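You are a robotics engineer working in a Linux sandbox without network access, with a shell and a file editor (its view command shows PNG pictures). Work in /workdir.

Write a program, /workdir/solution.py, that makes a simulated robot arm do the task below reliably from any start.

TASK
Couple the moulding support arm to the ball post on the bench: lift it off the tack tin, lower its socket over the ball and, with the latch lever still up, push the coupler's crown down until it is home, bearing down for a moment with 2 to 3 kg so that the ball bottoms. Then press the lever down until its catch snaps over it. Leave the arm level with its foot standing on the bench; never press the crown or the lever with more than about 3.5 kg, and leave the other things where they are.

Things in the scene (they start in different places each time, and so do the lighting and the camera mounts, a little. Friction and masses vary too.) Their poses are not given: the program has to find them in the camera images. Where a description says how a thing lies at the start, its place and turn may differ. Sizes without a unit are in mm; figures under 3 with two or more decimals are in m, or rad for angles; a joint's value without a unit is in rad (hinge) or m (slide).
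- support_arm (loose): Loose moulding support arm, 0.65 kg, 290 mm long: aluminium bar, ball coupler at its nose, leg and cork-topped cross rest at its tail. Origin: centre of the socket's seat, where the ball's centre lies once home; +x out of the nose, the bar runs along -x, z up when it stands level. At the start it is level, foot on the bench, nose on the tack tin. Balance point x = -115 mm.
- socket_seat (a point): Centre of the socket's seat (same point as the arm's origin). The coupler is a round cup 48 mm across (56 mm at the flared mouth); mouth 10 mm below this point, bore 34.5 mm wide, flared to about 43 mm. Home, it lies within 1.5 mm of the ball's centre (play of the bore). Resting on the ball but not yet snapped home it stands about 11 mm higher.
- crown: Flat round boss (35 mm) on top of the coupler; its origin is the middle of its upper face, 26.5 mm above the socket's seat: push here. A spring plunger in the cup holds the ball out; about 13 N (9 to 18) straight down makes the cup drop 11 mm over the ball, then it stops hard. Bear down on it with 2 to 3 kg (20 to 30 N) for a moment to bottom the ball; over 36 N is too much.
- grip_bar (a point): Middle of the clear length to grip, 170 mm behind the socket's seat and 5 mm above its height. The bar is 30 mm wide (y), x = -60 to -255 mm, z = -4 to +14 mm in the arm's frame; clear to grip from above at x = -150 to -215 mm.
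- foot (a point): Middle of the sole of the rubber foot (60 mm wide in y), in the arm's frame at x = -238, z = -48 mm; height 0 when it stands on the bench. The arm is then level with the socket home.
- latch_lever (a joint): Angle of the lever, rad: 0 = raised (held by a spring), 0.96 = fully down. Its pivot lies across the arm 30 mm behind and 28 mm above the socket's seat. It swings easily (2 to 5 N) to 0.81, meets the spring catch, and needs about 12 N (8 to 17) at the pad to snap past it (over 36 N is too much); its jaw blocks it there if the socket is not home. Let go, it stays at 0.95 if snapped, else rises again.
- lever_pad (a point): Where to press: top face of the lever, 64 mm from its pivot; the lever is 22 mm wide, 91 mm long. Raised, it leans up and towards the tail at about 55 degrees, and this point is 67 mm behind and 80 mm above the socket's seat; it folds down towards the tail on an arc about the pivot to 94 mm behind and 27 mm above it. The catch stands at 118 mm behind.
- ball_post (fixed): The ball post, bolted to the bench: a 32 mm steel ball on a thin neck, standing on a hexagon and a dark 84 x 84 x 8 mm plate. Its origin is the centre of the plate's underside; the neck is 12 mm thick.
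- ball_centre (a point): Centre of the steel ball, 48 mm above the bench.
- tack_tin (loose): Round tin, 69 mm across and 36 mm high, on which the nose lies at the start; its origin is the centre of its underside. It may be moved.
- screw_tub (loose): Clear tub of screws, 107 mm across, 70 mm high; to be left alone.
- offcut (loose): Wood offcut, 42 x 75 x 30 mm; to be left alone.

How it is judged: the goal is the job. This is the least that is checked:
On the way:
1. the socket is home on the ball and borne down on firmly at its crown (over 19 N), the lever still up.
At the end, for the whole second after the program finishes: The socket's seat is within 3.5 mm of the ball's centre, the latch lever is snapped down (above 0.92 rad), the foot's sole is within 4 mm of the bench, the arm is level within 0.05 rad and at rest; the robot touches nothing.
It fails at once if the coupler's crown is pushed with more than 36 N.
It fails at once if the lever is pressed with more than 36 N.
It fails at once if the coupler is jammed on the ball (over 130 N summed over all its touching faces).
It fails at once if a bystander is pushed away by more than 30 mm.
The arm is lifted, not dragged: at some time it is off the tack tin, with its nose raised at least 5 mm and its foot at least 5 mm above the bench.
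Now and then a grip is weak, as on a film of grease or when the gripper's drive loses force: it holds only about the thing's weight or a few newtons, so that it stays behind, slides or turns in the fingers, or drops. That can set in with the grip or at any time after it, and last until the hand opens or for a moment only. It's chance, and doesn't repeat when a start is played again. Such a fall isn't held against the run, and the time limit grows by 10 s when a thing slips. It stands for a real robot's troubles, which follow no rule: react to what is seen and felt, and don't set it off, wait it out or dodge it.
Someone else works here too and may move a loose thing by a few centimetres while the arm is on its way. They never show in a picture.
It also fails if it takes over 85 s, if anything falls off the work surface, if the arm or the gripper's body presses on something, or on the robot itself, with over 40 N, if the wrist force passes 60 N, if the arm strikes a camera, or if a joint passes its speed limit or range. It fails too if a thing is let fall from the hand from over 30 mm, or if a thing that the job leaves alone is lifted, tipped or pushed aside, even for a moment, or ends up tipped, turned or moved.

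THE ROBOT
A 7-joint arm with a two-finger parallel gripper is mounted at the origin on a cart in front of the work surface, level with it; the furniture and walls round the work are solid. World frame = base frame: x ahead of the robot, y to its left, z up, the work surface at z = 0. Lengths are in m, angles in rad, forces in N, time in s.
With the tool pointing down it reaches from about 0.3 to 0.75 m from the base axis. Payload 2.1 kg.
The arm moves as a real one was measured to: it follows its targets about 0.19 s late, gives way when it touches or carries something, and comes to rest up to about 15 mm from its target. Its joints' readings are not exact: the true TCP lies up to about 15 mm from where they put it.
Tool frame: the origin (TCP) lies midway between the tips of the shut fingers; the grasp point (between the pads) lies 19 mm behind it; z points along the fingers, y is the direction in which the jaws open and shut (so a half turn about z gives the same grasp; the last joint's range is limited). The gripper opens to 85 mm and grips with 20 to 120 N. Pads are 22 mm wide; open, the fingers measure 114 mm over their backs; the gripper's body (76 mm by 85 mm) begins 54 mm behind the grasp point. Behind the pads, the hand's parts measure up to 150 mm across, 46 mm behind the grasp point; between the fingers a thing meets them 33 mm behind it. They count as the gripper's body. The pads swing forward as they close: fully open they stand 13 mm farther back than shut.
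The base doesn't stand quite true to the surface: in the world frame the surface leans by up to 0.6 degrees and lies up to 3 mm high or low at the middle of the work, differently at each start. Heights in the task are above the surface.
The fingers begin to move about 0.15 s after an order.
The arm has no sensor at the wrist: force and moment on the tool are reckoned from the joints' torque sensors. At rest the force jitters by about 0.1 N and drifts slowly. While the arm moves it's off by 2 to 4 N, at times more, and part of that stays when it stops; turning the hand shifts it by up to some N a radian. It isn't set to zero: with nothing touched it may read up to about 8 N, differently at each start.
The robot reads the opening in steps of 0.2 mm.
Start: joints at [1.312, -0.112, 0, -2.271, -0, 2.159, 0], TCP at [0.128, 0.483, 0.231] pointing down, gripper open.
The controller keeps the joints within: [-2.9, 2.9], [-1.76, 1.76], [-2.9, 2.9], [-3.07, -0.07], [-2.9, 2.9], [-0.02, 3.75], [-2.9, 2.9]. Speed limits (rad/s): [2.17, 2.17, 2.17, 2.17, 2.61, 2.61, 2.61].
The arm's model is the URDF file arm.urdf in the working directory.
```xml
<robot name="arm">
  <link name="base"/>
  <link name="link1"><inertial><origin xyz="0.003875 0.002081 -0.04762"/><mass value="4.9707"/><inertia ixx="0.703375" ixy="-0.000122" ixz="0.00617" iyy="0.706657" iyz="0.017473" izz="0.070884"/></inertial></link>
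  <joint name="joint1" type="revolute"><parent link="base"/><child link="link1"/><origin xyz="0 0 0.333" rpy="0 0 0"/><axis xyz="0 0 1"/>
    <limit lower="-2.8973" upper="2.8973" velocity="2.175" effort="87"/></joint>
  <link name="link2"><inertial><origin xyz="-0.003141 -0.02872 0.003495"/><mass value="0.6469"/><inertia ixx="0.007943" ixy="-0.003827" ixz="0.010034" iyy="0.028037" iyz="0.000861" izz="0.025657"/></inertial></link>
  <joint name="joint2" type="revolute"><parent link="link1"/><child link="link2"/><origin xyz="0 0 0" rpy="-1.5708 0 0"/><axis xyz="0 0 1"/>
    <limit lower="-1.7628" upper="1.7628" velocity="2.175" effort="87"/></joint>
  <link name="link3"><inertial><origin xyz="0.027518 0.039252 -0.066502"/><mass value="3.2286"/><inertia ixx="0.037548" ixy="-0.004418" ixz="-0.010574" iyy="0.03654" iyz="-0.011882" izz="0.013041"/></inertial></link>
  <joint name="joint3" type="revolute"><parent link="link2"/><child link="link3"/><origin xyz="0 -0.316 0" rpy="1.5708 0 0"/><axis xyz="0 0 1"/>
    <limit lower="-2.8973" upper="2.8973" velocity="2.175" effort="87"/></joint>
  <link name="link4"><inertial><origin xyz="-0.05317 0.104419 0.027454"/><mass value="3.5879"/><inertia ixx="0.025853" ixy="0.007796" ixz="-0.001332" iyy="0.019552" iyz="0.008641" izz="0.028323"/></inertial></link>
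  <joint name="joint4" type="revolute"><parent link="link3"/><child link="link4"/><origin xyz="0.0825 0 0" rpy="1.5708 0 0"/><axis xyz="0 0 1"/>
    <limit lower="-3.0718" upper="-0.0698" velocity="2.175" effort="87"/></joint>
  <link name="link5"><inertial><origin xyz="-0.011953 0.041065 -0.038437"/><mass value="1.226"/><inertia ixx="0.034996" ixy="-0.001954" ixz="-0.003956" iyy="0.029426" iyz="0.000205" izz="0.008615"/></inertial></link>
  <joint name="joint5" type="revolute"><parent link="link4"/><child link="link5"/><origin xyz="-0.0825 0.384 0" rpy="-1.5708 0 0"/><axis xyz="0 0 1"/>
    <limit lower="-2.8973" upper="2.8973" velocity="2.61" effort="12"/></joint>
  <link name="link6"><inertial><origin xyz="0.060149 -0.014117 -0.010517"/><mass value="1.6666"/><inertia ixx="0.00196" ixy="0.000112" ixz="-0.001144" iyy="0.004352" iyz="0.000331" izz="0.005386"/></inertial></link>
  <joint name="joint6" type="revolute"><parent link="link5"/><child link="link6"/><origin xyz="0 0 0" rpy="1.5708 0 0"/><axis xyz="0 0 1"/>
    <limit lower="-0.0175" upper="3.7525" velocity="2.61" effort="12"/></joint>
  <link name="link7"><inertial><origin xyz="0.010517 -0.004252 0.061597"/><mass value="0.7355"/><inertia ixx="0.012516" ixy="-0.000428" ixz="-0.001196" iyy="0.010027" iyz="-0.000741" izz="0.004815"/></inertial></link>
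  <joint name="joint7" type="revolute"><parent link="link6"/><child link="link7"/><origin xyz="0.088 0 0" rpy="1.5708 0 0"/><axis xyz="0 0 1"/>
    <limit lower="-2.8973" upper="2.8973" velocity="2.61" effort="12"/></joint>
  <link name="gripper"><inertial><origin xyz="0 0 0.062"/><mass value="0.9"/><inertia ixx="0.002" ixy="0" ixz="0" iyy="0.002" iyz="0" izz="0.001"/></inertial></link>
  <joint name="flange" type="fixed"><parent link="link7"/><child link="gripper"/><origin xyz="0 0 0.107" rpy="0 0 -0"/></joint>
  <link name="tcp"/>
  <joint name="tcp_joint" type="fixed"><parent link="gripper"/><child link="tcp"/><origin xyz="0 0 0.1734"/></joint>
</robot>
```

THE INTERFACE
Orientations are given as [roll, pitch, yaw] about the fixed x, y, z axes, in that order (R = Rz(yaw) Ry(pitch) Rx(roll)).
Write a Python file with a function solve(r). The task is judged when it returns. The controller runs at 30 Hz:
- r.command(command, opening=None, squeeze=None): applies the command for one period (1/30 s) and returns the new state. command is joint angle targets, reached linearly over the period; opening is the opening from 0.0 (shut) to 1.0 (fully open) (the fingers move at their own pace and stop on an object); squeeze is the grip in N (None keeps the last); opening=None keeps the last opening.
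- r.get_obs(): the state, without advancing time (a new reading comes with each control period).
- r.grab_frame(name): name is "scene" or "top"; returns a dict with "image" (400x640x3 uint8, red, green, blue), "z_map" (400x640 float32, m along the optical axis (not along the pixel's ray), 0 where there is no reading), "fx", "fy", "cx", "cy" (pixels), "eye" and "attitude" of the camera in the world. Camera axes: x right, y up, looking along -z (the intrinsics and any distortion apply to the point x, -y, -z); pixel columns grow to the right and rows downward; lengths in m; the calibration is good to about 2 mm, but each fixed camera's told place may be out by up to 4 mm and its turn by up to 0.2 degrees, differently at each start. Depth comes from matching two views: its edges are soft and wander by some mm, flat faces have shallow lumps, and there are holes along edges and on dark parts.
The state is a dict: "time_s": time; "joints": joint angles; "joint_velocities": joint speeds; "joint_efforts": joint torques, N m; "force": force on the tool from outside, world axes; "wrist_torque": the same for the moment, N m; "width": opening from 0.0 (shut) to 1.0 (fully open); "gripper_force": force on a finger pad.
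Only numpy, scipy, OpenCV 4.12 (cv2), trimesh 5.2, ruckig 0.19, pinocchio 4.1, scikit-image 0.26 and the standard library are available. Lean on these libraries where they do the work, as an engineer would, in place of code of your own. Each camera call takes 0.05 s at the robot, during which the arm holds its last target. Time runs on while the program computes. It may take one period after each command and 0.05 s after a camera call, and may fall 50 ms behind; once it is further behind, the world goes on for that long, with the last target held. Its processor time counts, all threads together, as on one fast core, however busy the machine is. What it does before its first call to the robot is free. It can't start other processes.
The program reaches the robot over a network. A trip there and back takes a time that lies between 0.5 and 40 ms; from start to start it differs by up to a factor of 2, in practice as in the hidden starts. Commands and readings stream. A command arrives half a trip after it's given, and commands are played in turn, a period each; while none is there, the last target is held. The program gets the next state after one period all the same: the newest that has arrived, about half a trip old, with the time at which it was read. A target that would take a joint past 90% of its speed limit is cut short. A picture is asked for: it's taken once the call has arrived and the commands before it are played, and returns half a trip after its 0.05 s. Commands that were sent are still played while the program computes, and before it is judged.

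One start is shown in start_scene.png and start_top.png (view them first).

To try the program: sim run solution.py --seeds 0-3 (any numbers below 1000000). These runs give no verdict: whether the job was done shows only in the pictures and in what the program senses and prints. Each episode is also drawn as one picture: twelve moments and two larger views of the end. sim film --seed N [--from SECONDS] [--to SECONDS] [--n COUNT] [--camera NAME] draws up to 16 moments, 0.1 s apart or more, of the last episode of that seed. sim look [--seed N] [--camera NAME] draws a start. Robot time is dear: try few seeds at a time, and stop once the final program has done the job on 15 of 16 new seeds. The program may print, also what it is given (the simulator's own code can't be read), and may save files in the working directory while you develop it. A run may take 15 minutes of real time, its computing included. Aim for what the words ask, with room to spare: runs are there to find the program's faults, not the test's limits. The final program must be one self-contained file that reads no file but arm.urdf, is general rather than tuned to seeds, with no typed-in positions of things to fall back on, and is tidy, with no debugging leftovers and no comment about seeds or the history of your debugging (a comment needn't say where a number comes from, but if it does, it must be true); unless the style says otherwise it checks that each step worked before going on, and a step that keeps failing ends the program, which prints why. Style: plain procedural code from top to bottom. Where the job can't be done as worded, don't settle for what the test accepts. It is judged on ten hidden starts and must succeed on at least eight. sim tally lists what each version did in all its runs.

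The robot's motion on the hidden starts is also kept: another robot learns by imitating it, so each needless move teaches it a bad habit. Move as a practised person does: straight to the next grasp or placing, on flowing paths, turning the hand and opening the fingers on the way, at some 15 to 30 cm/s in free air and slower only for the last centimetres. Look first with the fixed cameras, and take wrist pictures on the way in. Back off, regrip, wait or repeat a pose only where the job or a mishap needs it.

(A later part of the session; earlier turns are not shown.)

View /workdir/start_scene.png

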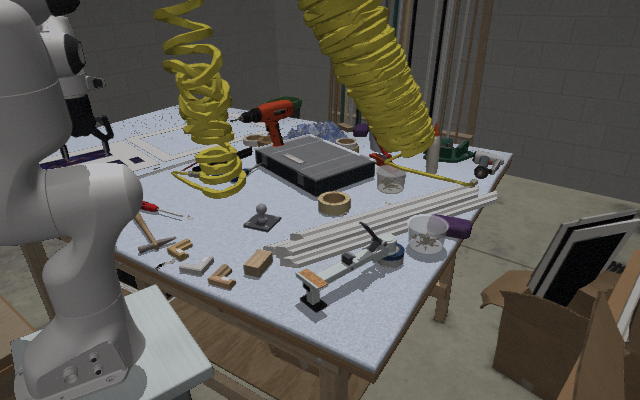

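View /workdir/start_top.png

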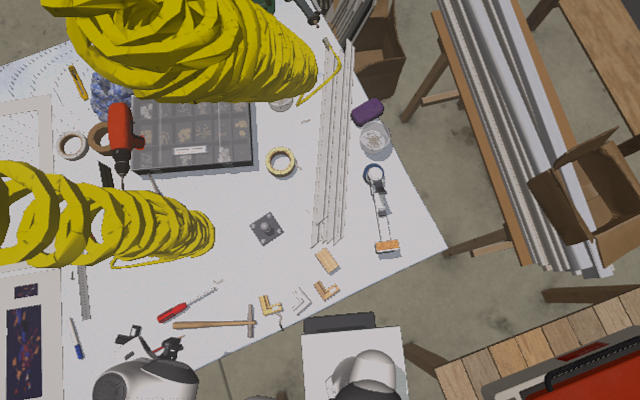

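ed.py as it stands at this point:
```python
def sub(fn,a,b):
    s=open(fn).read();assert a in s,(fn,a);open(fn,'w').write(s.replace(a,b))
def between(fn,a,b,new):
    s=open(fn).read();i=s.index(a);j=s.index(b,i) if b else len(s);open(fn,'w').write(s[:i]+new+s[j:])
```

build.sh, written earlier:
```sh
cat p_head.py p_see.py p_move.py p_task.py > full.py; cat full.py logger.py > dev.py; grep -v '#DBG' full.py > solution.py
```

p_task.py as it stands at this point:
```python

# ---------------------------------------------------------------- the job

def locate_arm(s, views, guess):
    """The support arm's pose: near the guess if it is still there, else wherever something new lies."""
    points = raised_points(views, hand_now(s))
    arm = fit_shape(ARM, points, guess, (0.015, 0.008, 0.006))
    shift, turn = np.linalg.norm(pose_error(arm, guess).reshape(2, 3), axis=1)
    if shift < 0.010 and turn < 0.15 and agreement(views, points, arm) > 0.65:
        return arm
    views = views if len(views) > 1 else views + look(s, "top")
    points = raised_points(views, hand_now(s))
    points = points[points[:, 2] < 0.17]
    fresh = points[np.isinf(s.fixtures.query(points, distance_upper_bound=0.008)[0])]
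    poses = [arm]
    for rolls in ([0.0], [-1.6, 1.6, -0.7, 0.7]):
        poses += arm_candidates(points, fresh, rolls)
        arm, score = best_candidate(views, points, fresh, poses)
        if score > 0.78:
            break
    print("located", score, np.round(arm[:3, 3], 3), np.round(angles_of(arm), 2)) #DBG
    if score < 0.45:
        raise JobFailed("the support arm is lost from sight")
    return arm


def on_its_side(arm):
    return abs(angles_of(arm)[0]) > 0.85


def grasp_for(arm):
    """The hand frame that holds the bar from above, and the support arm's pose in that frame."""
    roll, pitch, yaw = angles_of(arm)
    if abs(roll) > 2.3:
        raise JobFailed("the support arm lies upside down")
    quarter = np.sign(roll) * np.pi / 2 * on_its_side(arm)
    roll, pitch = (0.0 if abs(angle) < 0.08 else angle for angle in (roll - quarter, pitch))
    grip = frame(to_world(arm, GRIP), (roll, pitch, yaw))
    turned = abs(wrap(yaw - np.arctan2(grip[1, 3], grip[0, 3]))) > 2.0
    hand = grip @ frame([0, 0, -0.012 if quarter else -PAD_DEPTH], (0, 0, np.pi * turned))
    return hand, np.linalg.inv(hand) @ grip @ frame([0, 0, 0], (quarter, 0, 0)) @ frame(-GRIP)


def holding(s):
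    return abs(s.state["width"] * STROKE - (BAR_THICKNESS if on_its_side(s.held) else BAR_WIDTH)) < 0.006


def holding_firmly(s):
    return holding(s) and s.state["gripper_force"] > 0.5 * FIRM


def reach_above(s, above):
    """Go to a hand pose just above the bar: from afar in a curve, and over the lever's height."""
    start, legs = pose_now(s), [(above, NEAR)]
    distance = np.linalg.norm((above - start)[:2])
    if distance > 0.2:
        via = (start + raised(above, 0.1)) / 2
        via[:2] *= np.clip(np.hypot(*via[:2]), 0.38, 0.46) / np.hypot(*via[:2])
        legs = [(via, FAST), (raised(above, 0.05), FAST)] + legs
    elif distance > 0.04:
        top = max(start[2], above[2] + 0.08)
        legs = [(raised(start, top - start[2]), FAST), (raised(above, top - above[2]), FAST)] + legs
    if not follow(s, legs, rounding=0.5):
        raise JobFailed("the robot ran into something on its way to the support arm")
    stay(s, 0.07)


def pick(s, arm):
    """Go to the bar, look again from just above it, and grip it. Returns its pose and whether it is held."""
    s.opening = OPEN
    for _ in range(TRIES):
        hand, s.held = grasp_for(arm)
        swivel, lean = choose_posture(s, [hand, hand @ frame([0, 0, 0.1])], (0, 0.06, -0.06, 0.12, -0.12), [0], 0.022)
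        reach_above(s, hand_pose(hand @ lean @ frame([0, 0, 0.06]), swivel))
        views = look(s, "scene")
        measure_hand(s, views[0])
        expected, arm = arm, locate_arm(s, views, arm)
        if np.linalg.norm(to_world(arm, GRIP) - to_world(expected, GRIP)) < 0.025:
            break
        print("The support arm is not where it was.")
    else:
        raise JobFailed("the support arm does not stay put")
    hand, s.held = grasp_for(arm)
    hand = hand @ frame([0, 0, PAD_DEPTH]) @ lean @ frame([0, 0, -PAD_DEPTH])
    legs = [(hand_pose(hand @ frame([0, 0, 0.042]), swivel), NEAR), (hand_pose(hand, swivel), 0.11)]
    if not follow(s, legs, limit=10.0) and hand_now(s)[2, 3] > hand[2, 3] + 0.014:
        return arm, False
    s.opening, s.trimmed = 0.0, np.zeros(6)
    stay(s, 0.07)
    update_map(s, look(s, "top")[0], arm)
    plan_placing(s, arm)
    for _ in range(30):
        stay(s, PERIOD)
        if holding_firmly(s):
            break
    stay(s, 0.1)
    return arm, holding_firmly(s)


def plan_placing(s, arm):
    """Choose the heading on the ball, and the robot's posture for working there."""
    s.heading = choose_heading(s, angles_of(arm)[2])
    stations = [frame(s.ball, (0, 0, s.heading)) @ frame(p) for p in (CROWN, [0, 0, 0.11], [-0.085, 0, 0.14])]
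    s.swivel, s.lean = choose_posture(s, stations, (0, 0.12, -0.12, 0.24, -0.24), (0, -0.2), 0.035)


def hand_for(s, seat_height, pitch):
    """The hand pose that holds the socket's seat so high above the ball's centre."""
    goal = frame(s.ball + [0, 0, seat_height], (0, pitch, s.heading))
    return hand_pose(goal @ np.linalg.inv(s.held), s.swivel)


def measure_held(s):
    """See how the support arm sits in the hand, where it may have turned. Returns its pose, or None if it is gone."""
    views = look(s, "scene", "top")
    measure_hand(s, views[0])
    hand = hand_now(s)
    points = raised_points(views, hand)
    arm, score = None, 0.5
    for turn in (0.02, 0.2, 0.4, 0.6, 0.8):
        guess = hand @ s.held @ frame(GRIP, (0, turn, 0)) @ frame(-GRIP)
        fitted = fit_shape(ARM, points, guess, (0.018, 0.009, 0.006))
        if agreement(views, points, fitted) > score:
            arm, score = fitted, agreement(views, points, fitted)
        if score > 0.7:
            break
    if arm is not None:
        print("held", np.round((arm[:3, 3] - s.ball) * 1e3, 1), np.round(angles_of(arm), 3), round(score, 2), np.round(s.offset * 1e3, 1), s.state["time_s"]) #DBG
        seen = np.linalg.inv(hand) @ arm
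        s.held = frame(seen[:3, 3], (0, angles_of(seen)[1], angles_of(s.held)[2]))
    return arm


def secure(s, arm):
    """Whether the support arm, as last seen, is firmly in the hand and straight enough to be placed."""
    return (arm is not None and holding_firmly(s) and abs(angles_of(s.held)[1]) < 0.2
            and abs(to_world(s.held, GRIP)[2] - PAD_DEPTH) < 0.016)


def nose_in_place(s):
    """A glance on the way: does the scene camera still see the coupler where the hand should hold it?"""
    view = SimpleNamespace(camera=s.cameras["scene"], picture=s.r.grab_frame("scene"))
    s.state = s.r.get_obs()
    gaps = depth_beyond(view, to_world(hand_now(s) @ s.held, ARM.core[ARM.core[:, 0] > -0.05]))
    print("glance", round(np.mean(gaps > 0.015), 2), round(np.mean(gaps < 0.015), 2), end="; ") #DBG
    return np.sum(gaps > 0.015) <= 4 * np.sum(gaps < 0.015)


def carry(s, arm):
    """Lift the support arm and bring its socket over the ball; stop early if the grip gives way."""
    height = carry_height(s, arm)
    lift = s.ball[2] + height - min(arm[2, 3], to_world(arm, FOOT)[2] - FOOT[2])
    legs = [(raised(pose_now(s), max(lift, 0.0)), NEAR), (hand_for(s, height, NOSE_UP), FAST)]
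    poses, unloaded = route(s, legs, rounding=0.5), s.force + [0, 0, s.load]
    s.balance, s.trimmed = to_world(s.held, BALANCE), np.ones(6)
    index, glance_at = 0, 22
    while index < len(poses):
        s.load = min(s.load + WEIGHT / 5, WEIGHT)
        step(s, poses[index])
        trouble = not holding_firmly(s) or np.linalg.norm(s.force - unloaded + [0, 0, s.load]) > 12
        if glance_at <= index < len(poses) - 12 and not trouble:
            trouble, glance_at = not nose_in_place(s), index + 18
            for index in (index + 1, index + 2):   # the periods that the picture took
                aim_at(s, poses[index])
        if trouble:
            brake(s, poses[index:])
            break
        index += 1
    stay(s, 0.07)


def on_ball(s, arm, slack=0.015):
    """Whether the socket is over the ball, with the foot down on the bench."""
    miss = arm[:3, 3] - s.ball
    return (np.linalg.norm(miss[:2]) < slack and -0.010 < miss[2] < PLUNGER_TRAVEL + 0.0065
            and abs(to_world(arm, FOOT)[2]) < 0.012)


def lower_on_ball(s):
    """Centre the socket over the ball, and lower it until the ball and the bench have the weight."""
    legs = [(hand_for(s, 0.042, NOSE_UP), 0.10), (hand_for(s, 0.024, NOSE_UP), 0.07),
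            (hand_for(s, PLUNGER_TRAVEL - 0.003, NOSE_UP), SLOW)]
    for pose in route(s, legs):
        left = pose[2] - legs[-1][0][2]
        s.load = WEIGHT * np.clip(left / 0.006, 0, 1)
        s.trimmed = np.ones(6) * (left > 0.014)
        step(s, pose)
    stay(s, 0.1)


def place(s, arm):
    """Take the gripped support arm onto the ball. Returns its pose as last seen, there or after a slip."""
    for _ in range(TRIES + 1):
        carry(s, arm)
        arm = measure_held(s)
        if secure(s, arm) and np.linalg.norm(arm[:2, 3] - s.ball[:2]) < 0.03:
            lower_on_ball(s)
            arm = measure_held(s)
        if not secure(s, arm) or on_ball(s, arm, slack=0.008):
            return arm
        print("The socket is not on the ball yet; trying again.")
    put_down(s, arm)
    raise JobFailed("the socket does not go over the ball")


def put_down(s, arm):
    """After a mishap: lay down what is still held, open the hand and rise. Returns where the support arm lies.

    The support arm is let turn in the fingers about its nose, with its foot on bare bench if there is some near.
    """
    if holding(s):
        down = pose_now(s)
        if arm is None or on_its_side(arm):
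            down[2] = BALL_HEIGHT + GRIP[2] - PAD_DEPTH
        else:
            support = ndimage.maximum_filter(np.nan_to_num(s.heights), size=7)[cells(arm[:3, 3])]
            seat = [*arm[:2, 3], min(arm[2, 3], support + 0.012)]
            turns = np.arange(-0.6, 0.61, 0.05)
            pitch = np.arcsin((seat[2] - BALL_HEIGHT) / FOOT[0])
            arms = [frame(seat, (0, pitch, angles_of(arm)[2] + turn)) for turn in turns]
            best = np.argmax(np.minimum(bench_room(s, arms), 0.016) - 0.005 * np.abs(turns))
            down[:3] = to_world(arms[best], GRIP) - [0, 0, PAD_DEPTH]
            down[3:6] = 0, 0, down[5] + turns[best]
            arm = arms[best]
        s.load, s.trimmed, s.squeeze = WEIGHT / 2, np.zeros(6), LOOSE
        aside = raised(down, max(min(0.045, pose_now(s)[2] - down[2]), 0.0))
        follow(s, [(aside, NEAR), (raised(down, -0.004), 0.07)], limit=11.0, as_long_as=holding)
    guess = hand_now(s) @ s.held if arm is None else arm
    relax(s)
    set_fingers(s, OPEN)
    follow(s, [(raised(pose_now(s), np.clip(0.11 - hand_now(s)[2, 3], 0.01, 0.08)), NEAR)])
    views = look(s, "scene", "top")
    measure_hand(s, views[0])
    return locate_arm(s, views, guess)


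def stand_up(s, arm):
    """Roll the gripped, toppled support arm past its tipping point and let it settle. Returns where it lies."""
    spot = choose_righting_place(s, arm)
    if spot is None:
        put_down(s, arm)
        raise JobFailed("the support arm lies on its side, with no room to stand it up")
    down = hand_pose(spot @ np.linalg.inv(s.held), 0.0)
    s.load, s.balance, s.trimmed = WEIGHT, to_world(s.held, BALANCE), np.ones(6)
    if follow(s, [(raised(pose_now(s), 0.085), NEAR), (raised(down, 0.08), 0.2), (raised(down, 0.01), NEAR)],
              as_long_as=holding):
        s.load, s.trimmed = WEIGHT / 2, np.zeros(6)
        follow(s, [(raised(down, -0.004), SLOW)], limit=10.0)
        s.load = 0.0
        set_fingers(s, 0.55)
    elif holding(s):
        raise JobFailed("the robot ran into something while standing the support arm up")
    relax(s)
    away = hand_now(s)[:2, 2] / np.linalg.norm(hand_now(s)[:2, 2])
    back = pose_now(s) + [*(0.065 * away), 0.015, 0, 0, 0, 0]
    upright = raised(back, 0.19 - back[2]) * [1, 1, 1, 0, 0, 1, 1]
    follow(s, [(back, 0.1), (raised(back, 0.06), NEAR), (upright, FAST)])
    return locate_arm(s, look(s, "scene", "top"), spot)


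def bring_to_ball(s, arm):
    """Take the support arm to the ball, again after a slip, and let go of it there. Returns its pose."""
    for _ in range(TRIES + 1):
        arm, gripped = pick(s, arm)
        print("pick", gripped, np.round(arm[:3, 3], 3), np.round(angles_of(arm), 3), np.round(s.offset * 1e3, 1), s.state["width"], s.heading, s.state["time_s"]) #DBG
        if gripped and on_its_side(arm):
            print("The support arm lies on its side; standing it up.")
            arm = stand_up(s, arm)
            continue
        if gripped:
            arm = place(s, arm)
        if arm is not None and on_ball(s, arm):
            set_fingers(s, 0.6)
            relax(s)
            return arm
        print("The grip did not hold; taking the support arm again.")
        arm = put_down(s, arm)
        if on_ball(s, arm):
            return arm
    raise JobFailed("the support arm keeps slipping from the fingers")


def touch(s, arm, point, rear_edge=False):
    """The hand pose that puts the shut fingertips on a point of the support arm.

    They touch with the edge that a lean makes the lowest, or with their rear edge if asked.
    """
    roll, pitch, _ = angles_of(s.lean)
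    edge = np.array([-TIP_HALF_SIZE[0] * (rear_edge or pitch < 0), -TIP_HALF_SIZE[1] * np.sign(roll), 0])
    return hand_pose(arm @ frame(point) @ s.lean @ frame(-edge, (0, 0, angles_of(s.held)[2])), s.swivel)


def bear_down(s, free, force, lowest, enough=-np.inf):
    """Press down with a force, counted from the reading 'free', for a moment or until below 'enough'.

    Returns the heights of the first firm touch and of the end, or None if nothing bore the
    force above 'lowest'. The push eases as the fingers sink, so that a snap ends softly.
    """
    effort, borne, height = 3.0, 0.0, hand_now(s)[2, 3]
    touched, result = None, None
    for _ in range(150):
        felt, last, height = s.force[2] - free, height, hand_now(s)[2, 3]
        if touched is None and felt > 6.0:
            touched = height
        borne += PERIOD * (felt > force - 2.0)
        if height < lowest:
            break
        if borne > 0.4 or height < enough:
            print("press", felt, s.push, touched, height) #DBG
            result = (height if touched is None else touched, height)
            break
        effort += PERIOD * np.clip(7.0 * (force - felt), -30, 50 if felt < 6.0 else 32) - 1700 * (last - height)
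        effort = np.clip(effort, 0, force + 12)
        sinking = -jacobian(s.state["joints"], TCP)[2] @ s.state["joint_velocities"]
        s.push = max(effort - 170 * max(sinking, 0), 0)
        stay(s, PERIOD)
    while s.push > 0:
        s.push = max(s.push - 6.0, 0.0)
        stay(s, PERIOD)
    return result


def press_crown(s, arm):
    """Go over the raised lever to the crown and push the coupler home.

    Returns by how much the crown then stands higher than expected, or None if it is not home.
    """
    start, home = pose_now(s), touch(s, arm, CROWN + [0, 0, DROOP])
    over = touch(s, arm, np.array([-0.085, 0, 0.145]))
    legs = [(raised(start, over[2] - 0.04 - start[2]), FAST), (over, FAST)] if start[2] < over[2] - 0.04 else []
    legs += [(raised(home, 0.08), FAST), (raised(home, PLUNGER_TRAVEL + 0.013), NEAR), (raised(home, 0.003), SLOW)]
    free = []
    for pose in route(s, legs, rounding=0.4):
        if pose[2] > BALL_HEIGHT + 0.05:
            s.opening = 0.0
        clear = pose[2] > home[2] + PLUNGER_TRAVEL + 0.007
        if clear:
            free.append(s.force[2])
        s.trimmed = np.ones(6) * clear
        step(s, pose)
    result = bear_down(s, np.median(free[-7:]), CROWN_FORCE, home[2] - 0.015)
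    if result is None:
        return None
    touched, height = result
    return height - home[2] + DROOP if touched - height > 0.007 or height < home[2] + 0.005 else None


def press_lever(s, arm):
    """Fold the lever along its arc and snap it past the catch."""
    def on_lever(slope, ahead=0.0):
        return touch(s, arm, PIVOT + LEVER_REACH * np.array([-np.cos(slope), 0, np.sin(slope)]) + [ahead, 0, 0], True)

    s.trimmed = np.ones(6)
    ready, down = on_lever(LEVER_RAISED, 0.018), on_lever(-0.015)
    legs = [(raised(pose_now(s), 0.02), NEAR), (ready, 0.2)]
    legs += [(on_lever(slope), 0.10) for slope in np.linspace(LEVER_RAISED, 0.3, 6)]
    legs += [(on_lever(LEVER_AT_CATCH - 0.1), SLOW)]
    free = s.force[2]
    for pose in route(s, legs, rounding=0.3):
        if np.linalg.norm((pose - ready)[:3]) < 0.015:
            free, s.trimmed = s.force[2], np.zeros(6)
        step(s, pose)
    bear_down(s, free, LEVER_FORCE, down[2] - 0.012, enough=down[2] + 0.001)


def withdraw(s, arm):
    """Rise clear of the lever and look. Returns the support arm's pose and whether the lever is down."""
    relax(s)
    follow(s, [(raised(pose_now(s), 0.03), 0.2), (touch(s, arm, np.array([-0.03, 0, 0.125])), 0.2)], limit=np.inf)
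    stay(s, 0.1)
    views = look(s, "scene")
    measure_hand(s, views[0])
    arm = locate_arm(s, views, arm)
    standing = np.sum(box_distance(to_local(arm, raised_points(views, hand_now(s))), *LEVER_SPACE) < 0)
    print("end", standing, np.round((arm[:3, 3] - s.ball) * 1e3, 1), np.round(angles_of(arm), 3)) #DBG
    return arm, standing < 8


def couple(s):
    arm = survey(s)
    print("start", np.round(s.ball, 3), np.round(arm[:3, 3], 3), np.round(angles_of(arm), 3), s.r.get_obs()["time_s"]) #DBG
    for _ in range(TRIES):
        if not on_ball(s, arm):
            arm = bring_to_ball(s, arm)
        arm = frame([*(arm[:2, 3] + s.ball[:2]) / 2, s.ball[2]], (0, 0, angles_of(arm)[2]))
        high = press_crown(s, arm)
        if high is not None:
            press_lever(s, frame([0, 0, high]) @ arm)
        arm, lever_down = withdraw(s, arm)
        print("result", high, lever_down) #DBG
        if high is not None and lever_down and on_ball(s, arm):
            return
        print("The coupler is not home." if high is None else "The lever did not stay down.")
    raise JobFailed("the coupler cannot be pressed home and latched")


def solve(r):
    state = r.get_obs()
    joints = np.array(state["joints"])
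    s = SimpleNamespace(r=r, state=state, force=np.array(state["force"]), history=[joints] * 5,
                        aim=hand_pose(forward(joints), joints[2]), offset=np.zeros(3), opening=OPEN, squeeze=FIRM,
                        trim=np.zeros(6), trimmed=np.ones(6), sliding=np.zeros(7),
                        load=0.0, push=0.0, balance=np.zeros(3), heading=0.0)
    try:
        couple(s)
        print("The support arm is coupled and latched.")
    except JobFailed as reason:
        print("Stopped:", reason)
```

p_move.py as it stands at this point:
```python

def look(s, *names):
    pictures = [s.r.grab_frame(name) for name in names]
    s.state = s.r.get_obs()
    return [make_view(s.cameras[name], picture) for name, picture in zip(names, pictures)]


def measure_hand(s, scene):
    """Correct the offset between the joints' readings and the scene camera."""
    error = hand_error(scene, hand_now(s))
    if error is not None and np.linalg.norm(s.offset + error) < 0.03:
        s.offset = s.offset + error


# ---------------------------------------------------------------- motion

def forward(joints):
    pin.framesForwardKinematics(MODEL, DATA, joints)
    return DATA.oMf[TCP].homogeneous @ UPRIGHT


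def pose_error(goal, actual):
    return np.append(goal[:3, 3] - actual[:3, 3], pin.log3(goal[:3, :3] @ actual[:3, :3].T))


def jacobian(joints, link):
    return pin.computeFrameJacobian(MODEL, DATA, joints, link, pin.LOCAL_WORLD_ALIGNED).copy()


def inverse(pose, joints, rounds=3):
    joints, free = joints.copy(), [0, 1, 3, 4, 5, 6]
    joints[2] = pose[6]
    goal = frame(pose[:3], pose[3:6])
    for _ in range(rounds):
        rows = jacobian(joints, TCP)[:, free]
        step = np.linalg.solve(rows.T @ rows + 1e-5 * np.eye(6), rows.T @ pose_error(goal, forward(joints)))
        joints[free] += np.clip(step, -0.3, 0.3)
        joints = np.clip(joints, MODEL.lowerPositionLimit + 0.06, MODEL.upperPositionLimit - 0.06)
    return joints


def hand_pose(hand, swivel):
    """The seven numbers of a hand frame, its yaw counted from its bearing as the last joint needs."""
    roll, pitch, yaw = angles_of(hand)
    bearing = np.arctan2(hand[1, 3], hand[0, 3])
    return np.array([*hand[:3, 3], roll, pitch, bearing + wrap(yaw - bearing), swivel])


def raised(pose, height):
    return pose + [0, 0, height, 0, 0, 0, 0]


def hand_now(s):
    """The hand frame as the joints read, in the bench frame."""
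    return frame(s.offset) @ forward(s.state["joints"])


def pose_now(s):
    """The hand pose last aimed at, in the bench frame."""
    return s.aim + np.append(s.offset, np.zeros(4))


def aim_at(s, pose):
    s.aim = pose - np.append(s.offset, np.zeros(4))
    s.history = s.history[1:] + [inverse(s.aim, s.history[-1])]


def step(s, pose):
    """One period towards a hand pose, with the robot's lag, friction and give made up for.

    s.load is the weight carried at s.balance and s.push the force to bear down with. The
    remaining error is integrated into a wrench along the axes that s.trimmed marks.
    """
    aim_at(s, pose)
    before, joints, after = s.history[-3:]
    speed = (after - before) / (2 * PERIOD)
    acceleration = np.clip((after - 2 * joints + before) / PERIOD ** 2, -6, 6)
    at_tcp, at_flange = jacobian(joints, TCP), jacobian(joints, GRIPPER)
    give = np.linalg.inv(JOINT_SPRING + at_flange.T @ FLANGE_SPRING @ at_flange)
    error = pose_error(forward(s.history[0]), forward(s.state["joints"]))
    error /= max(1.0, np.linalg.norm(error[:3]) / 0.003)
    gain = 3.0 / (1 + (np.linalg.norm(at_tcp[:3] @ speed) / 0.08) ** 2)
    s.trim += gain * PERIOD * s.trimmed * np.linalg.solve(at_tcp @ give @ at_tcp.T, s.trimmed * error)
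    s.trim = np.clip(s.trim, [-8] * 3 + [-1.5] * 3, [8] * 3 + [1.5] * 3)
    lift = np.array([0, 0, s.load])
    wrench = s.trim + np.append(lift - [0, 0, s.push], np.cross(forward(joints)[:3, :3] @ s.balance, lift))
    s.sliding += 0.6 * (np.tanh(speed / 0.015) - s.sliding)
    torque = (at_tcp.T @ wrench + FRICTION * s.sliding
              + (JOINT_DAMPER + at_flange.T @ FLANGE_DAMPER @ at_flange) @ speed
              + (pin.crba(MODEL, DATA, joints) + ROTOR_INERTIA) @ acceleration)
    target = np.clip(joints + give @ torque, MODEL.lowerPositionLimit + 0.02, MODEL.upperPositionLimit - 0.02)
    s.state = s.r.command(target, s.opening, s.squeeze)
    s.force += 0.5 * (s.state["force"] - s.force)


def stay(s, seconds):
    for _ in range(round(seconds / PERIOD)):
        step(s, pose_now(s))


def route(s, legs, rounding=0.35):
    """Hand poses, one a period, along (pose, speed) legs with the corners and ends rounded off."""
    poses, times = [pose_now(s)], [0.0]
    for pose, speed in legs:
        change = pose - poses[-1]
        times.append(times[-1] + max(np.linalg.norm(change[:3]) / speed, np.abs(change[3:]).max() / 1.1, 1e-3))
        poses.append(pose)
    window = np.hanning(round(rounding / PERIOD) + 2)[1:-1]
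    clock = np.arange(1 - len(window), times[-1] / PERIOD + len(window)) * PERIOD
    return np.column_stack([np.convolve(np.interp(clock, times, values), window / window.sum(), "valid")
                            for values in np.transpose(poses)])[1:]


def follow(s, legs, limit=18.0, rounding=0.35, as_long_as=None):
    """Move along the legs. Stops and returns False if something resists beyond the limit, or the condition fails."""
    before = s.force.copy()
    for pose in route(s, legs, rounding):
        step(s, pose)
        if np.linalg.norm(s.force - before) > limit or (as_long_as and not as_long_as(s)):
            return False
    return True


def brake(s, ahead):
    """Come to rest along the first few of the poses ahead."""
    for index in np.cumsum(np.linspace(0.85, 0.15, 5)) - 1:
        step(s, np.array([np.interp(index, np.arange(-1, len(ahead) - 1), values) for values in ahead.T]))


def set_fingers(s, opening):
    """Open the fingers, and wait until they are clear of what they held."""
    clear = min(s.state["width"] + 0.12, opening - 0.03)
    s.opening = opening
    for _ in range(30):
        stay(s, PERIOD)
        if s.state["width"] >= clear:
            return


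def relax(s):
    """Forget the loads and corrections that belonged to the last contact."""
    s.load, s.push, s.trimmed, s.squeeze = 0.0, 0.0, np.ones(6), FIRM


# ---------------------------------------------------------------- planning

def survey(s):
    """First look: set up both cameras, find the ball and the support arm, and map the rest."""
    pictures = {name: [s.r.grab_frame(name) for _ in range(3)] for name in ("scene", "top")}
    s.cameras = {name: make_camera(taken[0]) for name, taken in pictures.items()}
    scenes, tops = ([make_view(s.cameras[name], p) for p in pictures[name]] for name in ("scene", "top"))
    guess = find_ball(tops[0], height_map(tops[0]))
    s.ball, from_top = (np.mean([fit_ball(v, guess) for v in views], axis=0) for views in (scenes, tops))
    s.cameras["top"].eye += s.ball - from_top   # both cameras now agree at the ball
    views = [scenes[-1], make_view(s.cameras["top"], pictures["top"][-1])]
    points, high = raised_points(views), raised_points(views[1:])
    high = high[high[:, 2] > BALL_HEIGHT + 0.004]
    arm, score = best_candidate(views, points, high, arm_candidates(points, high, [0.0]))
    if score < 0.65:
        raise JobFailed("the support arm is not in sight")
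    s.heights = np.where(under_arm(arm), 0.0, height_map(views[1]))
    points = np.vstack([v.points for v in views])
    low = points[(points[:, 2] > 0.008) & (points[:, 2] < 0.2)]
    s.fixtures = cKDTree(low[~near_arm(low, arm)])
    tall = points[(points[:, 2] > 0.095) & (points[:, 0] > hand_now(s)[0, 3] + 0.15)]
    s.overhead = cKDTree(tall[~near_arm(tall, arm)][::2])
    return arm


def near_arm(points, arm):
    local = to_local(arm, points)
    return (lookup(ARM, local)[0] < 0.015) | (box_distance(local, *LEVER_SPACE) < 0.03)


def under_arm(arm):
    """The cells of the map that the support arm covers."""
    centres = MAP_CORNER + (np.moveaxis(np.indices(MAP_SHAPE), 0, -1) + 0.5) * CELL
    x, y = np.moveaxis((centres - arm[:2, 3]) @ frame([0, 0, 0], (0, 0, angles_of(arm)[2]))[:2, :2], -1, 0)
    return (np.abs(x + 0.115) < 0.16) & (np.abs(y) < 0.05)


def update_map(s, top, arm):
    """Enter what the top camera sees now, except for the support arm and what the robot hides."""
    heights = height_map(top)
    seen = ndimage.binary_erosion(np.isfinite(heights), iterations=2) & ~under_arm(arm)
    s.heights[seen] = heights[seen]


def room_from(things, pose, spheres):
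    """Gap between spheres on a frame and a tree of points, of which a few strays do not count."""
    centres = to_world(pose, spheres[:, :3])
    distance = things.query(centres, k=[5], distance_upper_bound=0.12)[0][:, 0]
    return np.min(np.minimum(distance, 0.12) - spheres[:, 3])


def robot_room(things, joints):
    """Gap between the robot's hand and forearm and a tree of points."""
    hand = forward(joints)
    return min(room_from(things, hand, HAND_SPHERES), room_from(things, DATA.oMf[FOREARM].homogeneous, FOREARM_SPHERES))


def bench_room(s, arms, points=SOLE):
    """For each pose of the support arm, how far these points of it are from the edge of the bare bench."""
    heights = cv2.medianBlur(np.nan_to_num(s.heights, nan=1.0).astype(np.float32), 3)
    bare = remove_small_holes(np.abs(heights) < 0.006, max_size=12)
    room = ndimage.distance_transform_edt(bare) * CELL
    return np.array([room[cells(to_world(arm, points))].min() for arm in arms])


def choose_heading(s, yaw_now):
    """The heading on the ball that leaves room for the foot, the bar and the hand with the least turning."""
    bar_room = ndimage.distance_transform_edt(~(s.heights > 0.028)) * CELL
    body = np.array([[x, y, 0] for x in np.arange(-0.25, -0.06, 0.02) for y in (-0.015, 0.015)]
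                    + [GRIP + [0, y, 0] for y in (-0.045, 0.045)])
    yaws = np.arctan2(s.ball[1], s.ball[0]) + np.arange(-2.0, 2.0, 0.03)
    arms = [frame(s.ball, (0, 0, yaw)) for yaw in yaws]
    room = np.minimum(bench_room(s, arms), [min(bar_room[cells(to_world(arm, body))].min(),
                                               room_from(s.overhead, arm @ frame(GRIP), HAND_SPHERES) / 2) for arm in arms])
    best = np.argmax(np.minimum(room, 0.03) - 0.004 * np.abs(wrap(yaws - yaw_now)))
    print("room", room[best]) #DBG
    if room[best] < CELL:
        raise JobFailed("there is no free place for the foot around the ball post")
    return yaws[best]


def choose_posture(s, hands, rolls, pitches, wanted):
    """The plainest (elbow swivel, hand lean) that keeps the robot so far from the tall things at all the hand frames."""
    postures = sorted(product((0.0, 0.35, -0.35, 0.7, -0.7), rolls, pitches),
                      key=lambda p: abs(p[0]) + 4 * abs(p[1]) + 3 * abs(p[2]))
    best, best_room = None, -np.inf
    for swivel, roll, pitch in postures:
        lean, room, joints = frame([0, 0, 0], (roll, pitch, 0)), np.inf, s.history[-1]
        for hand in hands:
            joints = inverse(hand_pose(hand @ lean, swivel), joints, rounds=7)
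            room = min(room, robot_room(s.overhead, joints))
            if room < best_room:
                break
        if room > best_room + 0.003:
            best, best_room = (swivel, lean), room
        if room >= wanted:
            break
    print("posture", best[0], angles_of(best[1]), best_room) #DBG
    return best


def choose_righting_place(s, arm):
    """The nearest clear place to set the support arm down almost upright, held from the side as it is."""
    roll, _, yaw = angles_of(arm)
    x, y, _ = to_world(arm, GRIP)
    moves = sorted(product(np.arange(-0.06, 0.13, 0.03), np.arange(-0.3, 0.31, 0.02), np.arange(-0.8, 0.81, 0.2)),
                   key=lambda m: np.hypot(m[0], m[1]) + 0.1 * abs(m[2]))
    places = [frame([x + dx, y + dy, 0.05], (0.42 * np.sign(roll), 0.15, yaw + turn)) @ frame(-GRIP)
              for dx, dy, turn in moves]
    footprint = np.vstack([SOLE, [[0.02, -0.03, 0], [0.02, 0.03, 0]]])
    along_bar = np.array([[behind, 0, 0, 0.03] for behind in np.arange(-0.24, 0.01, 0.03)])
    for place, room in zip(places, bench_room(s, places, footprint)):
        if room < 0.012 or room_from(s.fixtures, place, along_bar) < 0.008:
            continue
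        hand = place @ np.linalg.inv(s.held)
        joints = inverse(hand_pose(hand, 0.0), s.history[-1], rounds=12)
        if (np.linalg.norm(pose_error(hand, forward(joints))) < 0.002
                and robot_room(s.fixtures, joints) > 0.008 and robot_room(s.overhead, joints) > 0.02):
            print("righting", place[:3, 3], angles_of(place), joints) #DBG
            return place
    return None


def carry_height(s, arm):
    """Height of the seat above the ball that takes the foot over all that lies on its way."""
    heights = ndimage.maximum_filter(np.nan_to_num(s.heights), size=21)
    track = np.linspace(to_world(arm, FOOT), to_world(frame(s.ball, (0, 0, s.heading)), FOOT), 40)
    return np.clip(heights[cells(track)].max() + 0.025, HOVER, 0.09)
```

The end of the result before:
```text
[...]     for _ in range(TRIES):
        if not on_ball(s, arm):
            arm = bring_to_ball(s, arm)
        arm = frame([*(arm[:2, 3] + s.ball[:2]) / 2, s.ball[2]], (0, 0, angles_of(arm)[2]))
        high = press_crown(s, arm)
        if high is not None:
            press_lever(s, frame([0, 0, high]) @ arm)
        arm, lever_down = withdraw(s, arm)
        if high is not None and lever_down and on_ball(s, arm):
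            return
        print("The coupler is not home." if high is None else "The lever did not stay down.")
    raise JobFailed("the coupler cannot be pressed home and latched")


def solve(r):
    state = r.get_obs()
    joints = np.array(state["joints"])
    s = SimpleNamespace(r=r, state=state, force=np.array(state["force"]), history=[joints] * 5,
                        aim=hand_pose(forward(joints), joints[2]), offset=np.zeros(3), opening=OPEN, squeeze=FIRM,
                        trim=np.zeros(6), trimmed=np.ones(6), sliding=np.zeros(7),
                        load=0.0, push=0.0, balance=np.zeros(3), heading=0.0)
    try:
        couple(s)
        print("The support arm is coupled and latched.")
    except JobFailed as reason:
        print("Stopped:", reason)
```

```bash
cd /workdir; sim film --seed 26 --from 14.6 --to 17.4 --n 12 --camera top; python -c "
import cv2,numpy as np
im=cv2.imread('pics/part_3_26.png');print(im.shape)
h=im.shape[0]//3
t=[cv2.resize(im[r*h+90:r*h+190,c*300+70:c*300+190],None,fx=4,fy=4,interpolation=cv2.INTER_CUBIC) for r in range(3) for c in range(4)]
cv2.imwrite('pics/z.png',np.vstack([np.hstack(t[i:i+4]) for i in(0,4,8)]))"
```

View /workdir/pics/z.png

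```text
picture: /workdir/pics/part_3_26.png
(675, 1200, 3)
```

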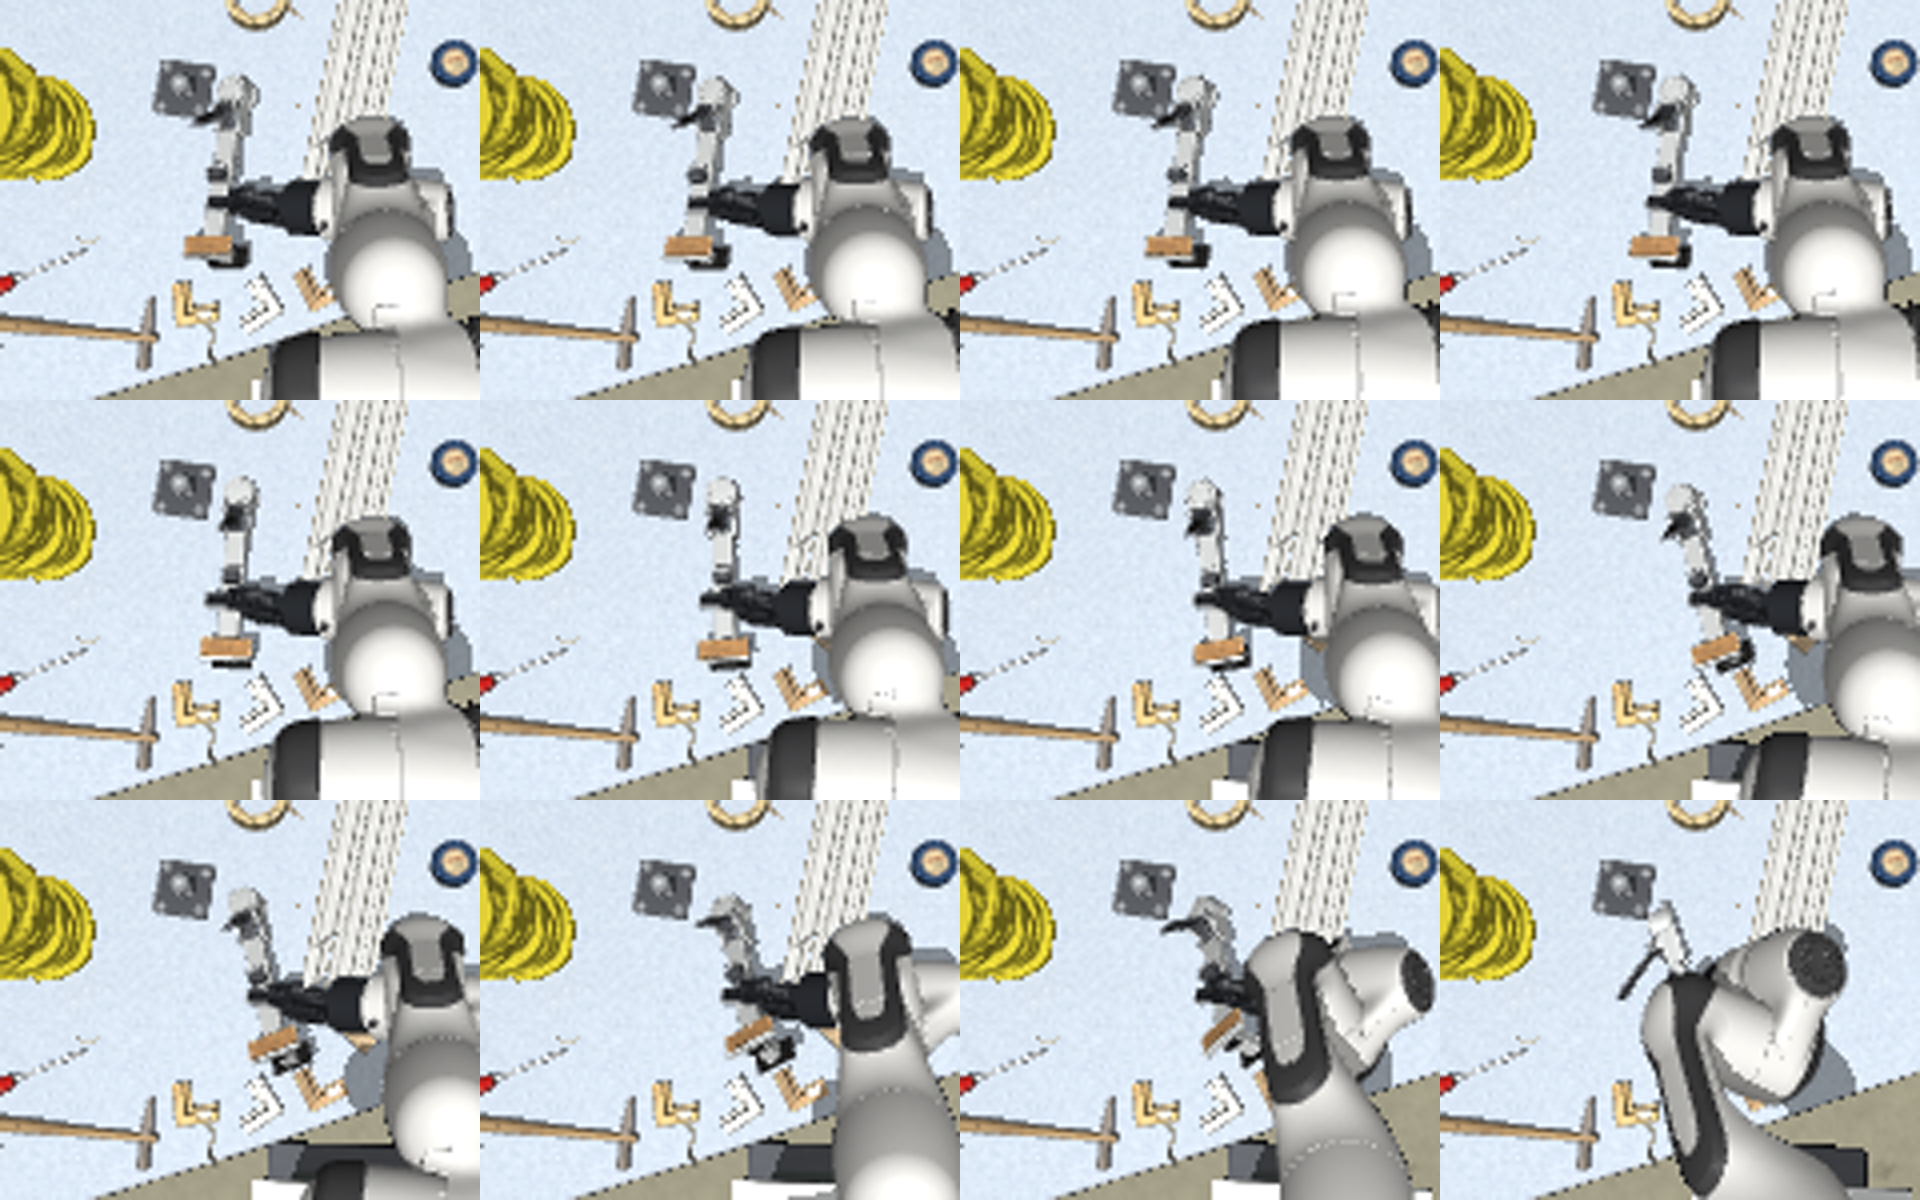

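```bash
cd /workdir; python - <<'E'
from ed import *
sub('p_task.py','''        s.load = 0.0
        set_fingers(s, 0.55)
''','''        s.load, s.opening = 0.0, 0.8
        stay(s, 0.5)
''')
sub('p_task.py','back = pose_now(s) + [*(0.065 * away), 0.015, 0, 0, 0, 0]','back = pose_now(s) + [*(0.075 * away), 0.004, 0, 0, 0, 0]')
sub('p_task.py','follow(s, [(back, 0.1), (raised(back, 0.06), NEAR), (upright, FAST)])','follow(s, [(back, 0.1), (raised(back, 0.06), NEAR), (upright, FAST)], limit=30.0)')
sub('p_move.py','np.arange(-0.3, 0.31, 0.02), np.arange(-0.8, 0.81, 0.2)','np.arange(-0.4, 0.41, 0.025), np.arange(-1.2, 1.21, 0.2)')
E
sh build.sh; cat full.py inj.py > devinj.py; sim run devinj.py --seeds 26-28 | grep -v -e posture -e '^    room' -e 'press '
```

```text
seed 26: ran (42.31 s, 0.47 s of it while the program computed)
  peaks (forces smoothed over 0.04 s; joint_speed as a share of its limit): {'wrist_N': 27.49, 'joint_speed': 0.74}
  printed:
    start [0.573 0.295 0.047] [ 0.615 -0.125  0.048] [-0.029 -0.005  0.311] 0.4833
    pick True [ 0.614 -0.125  0.046] [-0.026  0.006  0.313] [-5.7 10.2 -1. ] 0.33386416861826695 0.125801195774202 5.55
    inject at 45 6
    glance 0.0 0.94; glance 0.0 0.98; The grip did not hold; taking the support arm again.
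    located 0.6098003181791736 [0.573 0.195 0.023] [-1.72  0.07 -0.03]
    located 0.6341537278277172 [0.572 0.195 0.025] [-1.74  0.06 -0.03]
    pick True [0.572 0.195 0.025] [-1.736  0.059 -0.028] [-9.   5.1 -1.8] 0.19011709601873536 -0.26419880422579833 11.8
    The support arm lies on its side; standing it up.
    righting [0.5699933  0.19825086 0.02038021] [-0.42        0.15       -0.02760292] [-0.01938287  0.43609734  0.         -2.44105058  1.40064887  1.95541642
     -1.12141507]
    located 0.8450690799699797 [0.576 0.203 0.012] [-0.05  0.16  0.05]
    pick True [0.575 0.202 0.014] [-0.025  0.15   0.052] [-10.3   7.6  -1.7] 0.3315456674473068 0.125801195774202 21.2167
    held [  3.3 -91.9 -35.1] [0.049 0.162 0.06 ] 0.82 [-12.4   5.7  -3.4] 21.7167
    The grip did not hold; taking the support arm again.
    pick True [0.576 0.201 0.013] [-0.02   0.156  0.042] [-8.6  7.2 -2.2] 0.3315456674473068 -0.26419880422579833 25.3917
    held [  2.5 -93.8 -35.1] [-0.039  0.157  0.038] 0.82 [-12.2   7.2  -4.2] 25.8917
    The grip did not hold; taking the support arm again.
    pick True [0.576 0.201 0.012] [-0.048  0.157  0.038] [-9.9  8.3 -1.7] 0.3315456674473068 -0.26419880422579833 29.5667
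    glance 0.01 0.98; held [ 1.9 -6.4 58.2] [-0.025 -0.038 -0.266] 0.86 [-10.5   4.1  -0.2] 31.4167
    held [-0.5 -2.4  9.5] [-0.005 -0.035 -0.263] 0.84 [-11.5   5.8   0.3] 32.825
    end 0 [ 0.8 -2.3 -1.9] [ 0.004  0.006 -0.26 ]
    result 0.00220286141165826 True
    The support arm is coupled and latched.
seed 27: ran (21.42 s, 0.48 s of it while the program computed)
  peaks (forces smoothed over 0.04 s; joint_speed as a share of its limit): {'wrist_N': 27.57, 'joint_speed': 0.45}
  printed:
    start [ 0.558 -0.151  0.05 ] [0.6   0.206 0.047] [-0.034  0.002 -0.176] 0.725
    pick True [0.6   0.205 0.046] [-0.039  0.008 -0.18 ] [-4.1  8.7 -3.5] 0.33386416861826695 -0.493777973571239 4.4917
    inject at 38 4
    held [ 42.  353.7  -2.7] [-0.036  0.001 -0.197] 0.85 [-3.9  7.9 -4.5] 4.9917
    The grip did not hold; taking the support arm again.
    located 0.8629145130539237 [0.601 0.205 0.048] [-0.06 -0.   -0.19]
    pick True [0.6   0.206 0.047] [-0.034 -0.002 -0.185] [-4.   8.1 -4.5] 0.33386416861826695 -0.493777973571239 8.4667
    glance 0.0 0.98; glance 0.02 0.98; held [-0.2  0.3 59.7] [ 0.023 -0.021 -0.498] 0.88 [-2.5  8.3 -0.5] 10.6667
    held [0.4 0.8 7.7] [-0.011 -0.041 -0.494] 0.87 [-2.5 10.5 -0. ] 12.1083
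    end 0 [-0.4 -0.7 -1.2] [ 0.025 -0.008 -0.501]
    result 0.0035225368639553688 True
    The support arm is coupled and latched.
seed 28: ran (38.79 s, 0.92 s of it while the program computed)
  peaks (forces smoothed over 0.04 s; joint_speed as a share of its limit): {'wrist_N': 26.56, 'joint_speed': 0.56}
  printed:
    start [0.577 0.306 0.049] [ 0.641 -0.143  0.048] [ 0.003 -0.001 -0.378] 0.5
    pick True [ 0.642 -0.144  0.049] [ 0.027 -0.01  -0.376] [-4.1  8.7 -3. ] 0.33386416861826695 -0.01299908918396514 5.2667
    inject at 30 4
    glance 0.01 0.99; The grip did not hold; taking the support arm again.
    located 0.8035506742769408 [ 0.584 -0.091  0.027] [ 1.69  0.05 -0.38]
    pick True [ 0.584 -0.092  0.028] [ 1.691  0.037 -0.387] [-5.7  7.5  3.6] 0.19707259953161588 -0.01299908918396514 10.9833
    The support arm lies on its side; standing it up.
    righting [0.52829966 0.37923482 0.02038021] [0.42       0.15       0.21331218] [ 1.0707536   0.9283544   0.         -1.46390833 -0.59809756  1.36711861
      0.97430085]
    located 0.818195333155738 [ 0.588 -0.088  0.027] [ 1.71  0.04 -0.39]
    pick True [ 0.588 -0.089  0.027] [ 1.677  0.042 -0.398] [-5.9  7.7  3.7] 0.19707259953161588 -0.01299908918396514 16.6667
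    The support arm lies on its side; standing it up.
    righting [0.51460735 0.36643817 0.02038021] [0.42       0.15       0.80232977] [ 1.01984931  0.5398347   0.         -2.23254931 -1.15796139  1.85815987
      1.03718796]
    located 0.7819610173620525 [0.511 0.367 0.014] [0.05 0.15 0.69]
    pick True [0.511 0.366 0.014] [0.008 0.138 0.687] [-3.9  4.  -4.8] 0.33386416861826695 0.04700091081603491 25.9833
    glance 0.05 0.81; held [ 0.1  0.  53.8] [-0.025 -0.006  0.052] 0.82 [-4.6  3.7 -3.3] 27.8667
    held [-0.5  5.1 13. ] [ 0.04  -0.046  0.081] 0.83 [-5.5  3.6 -2.4] 29.2667
    end 0 [ 1.6 -0.4 -3.2] [0.062 0.011 0.057]
    result 0.003998924430354638 True
    The support arm is coupled and latched.
seed 26 drawn, picture: /workdir/pics/film_41_26.png
seed 27 drawn, picture: /workdir/pics/film_41_27.png
seed 28 drawn, picture: /workdir/pics/film_41_28.png
3 run
```

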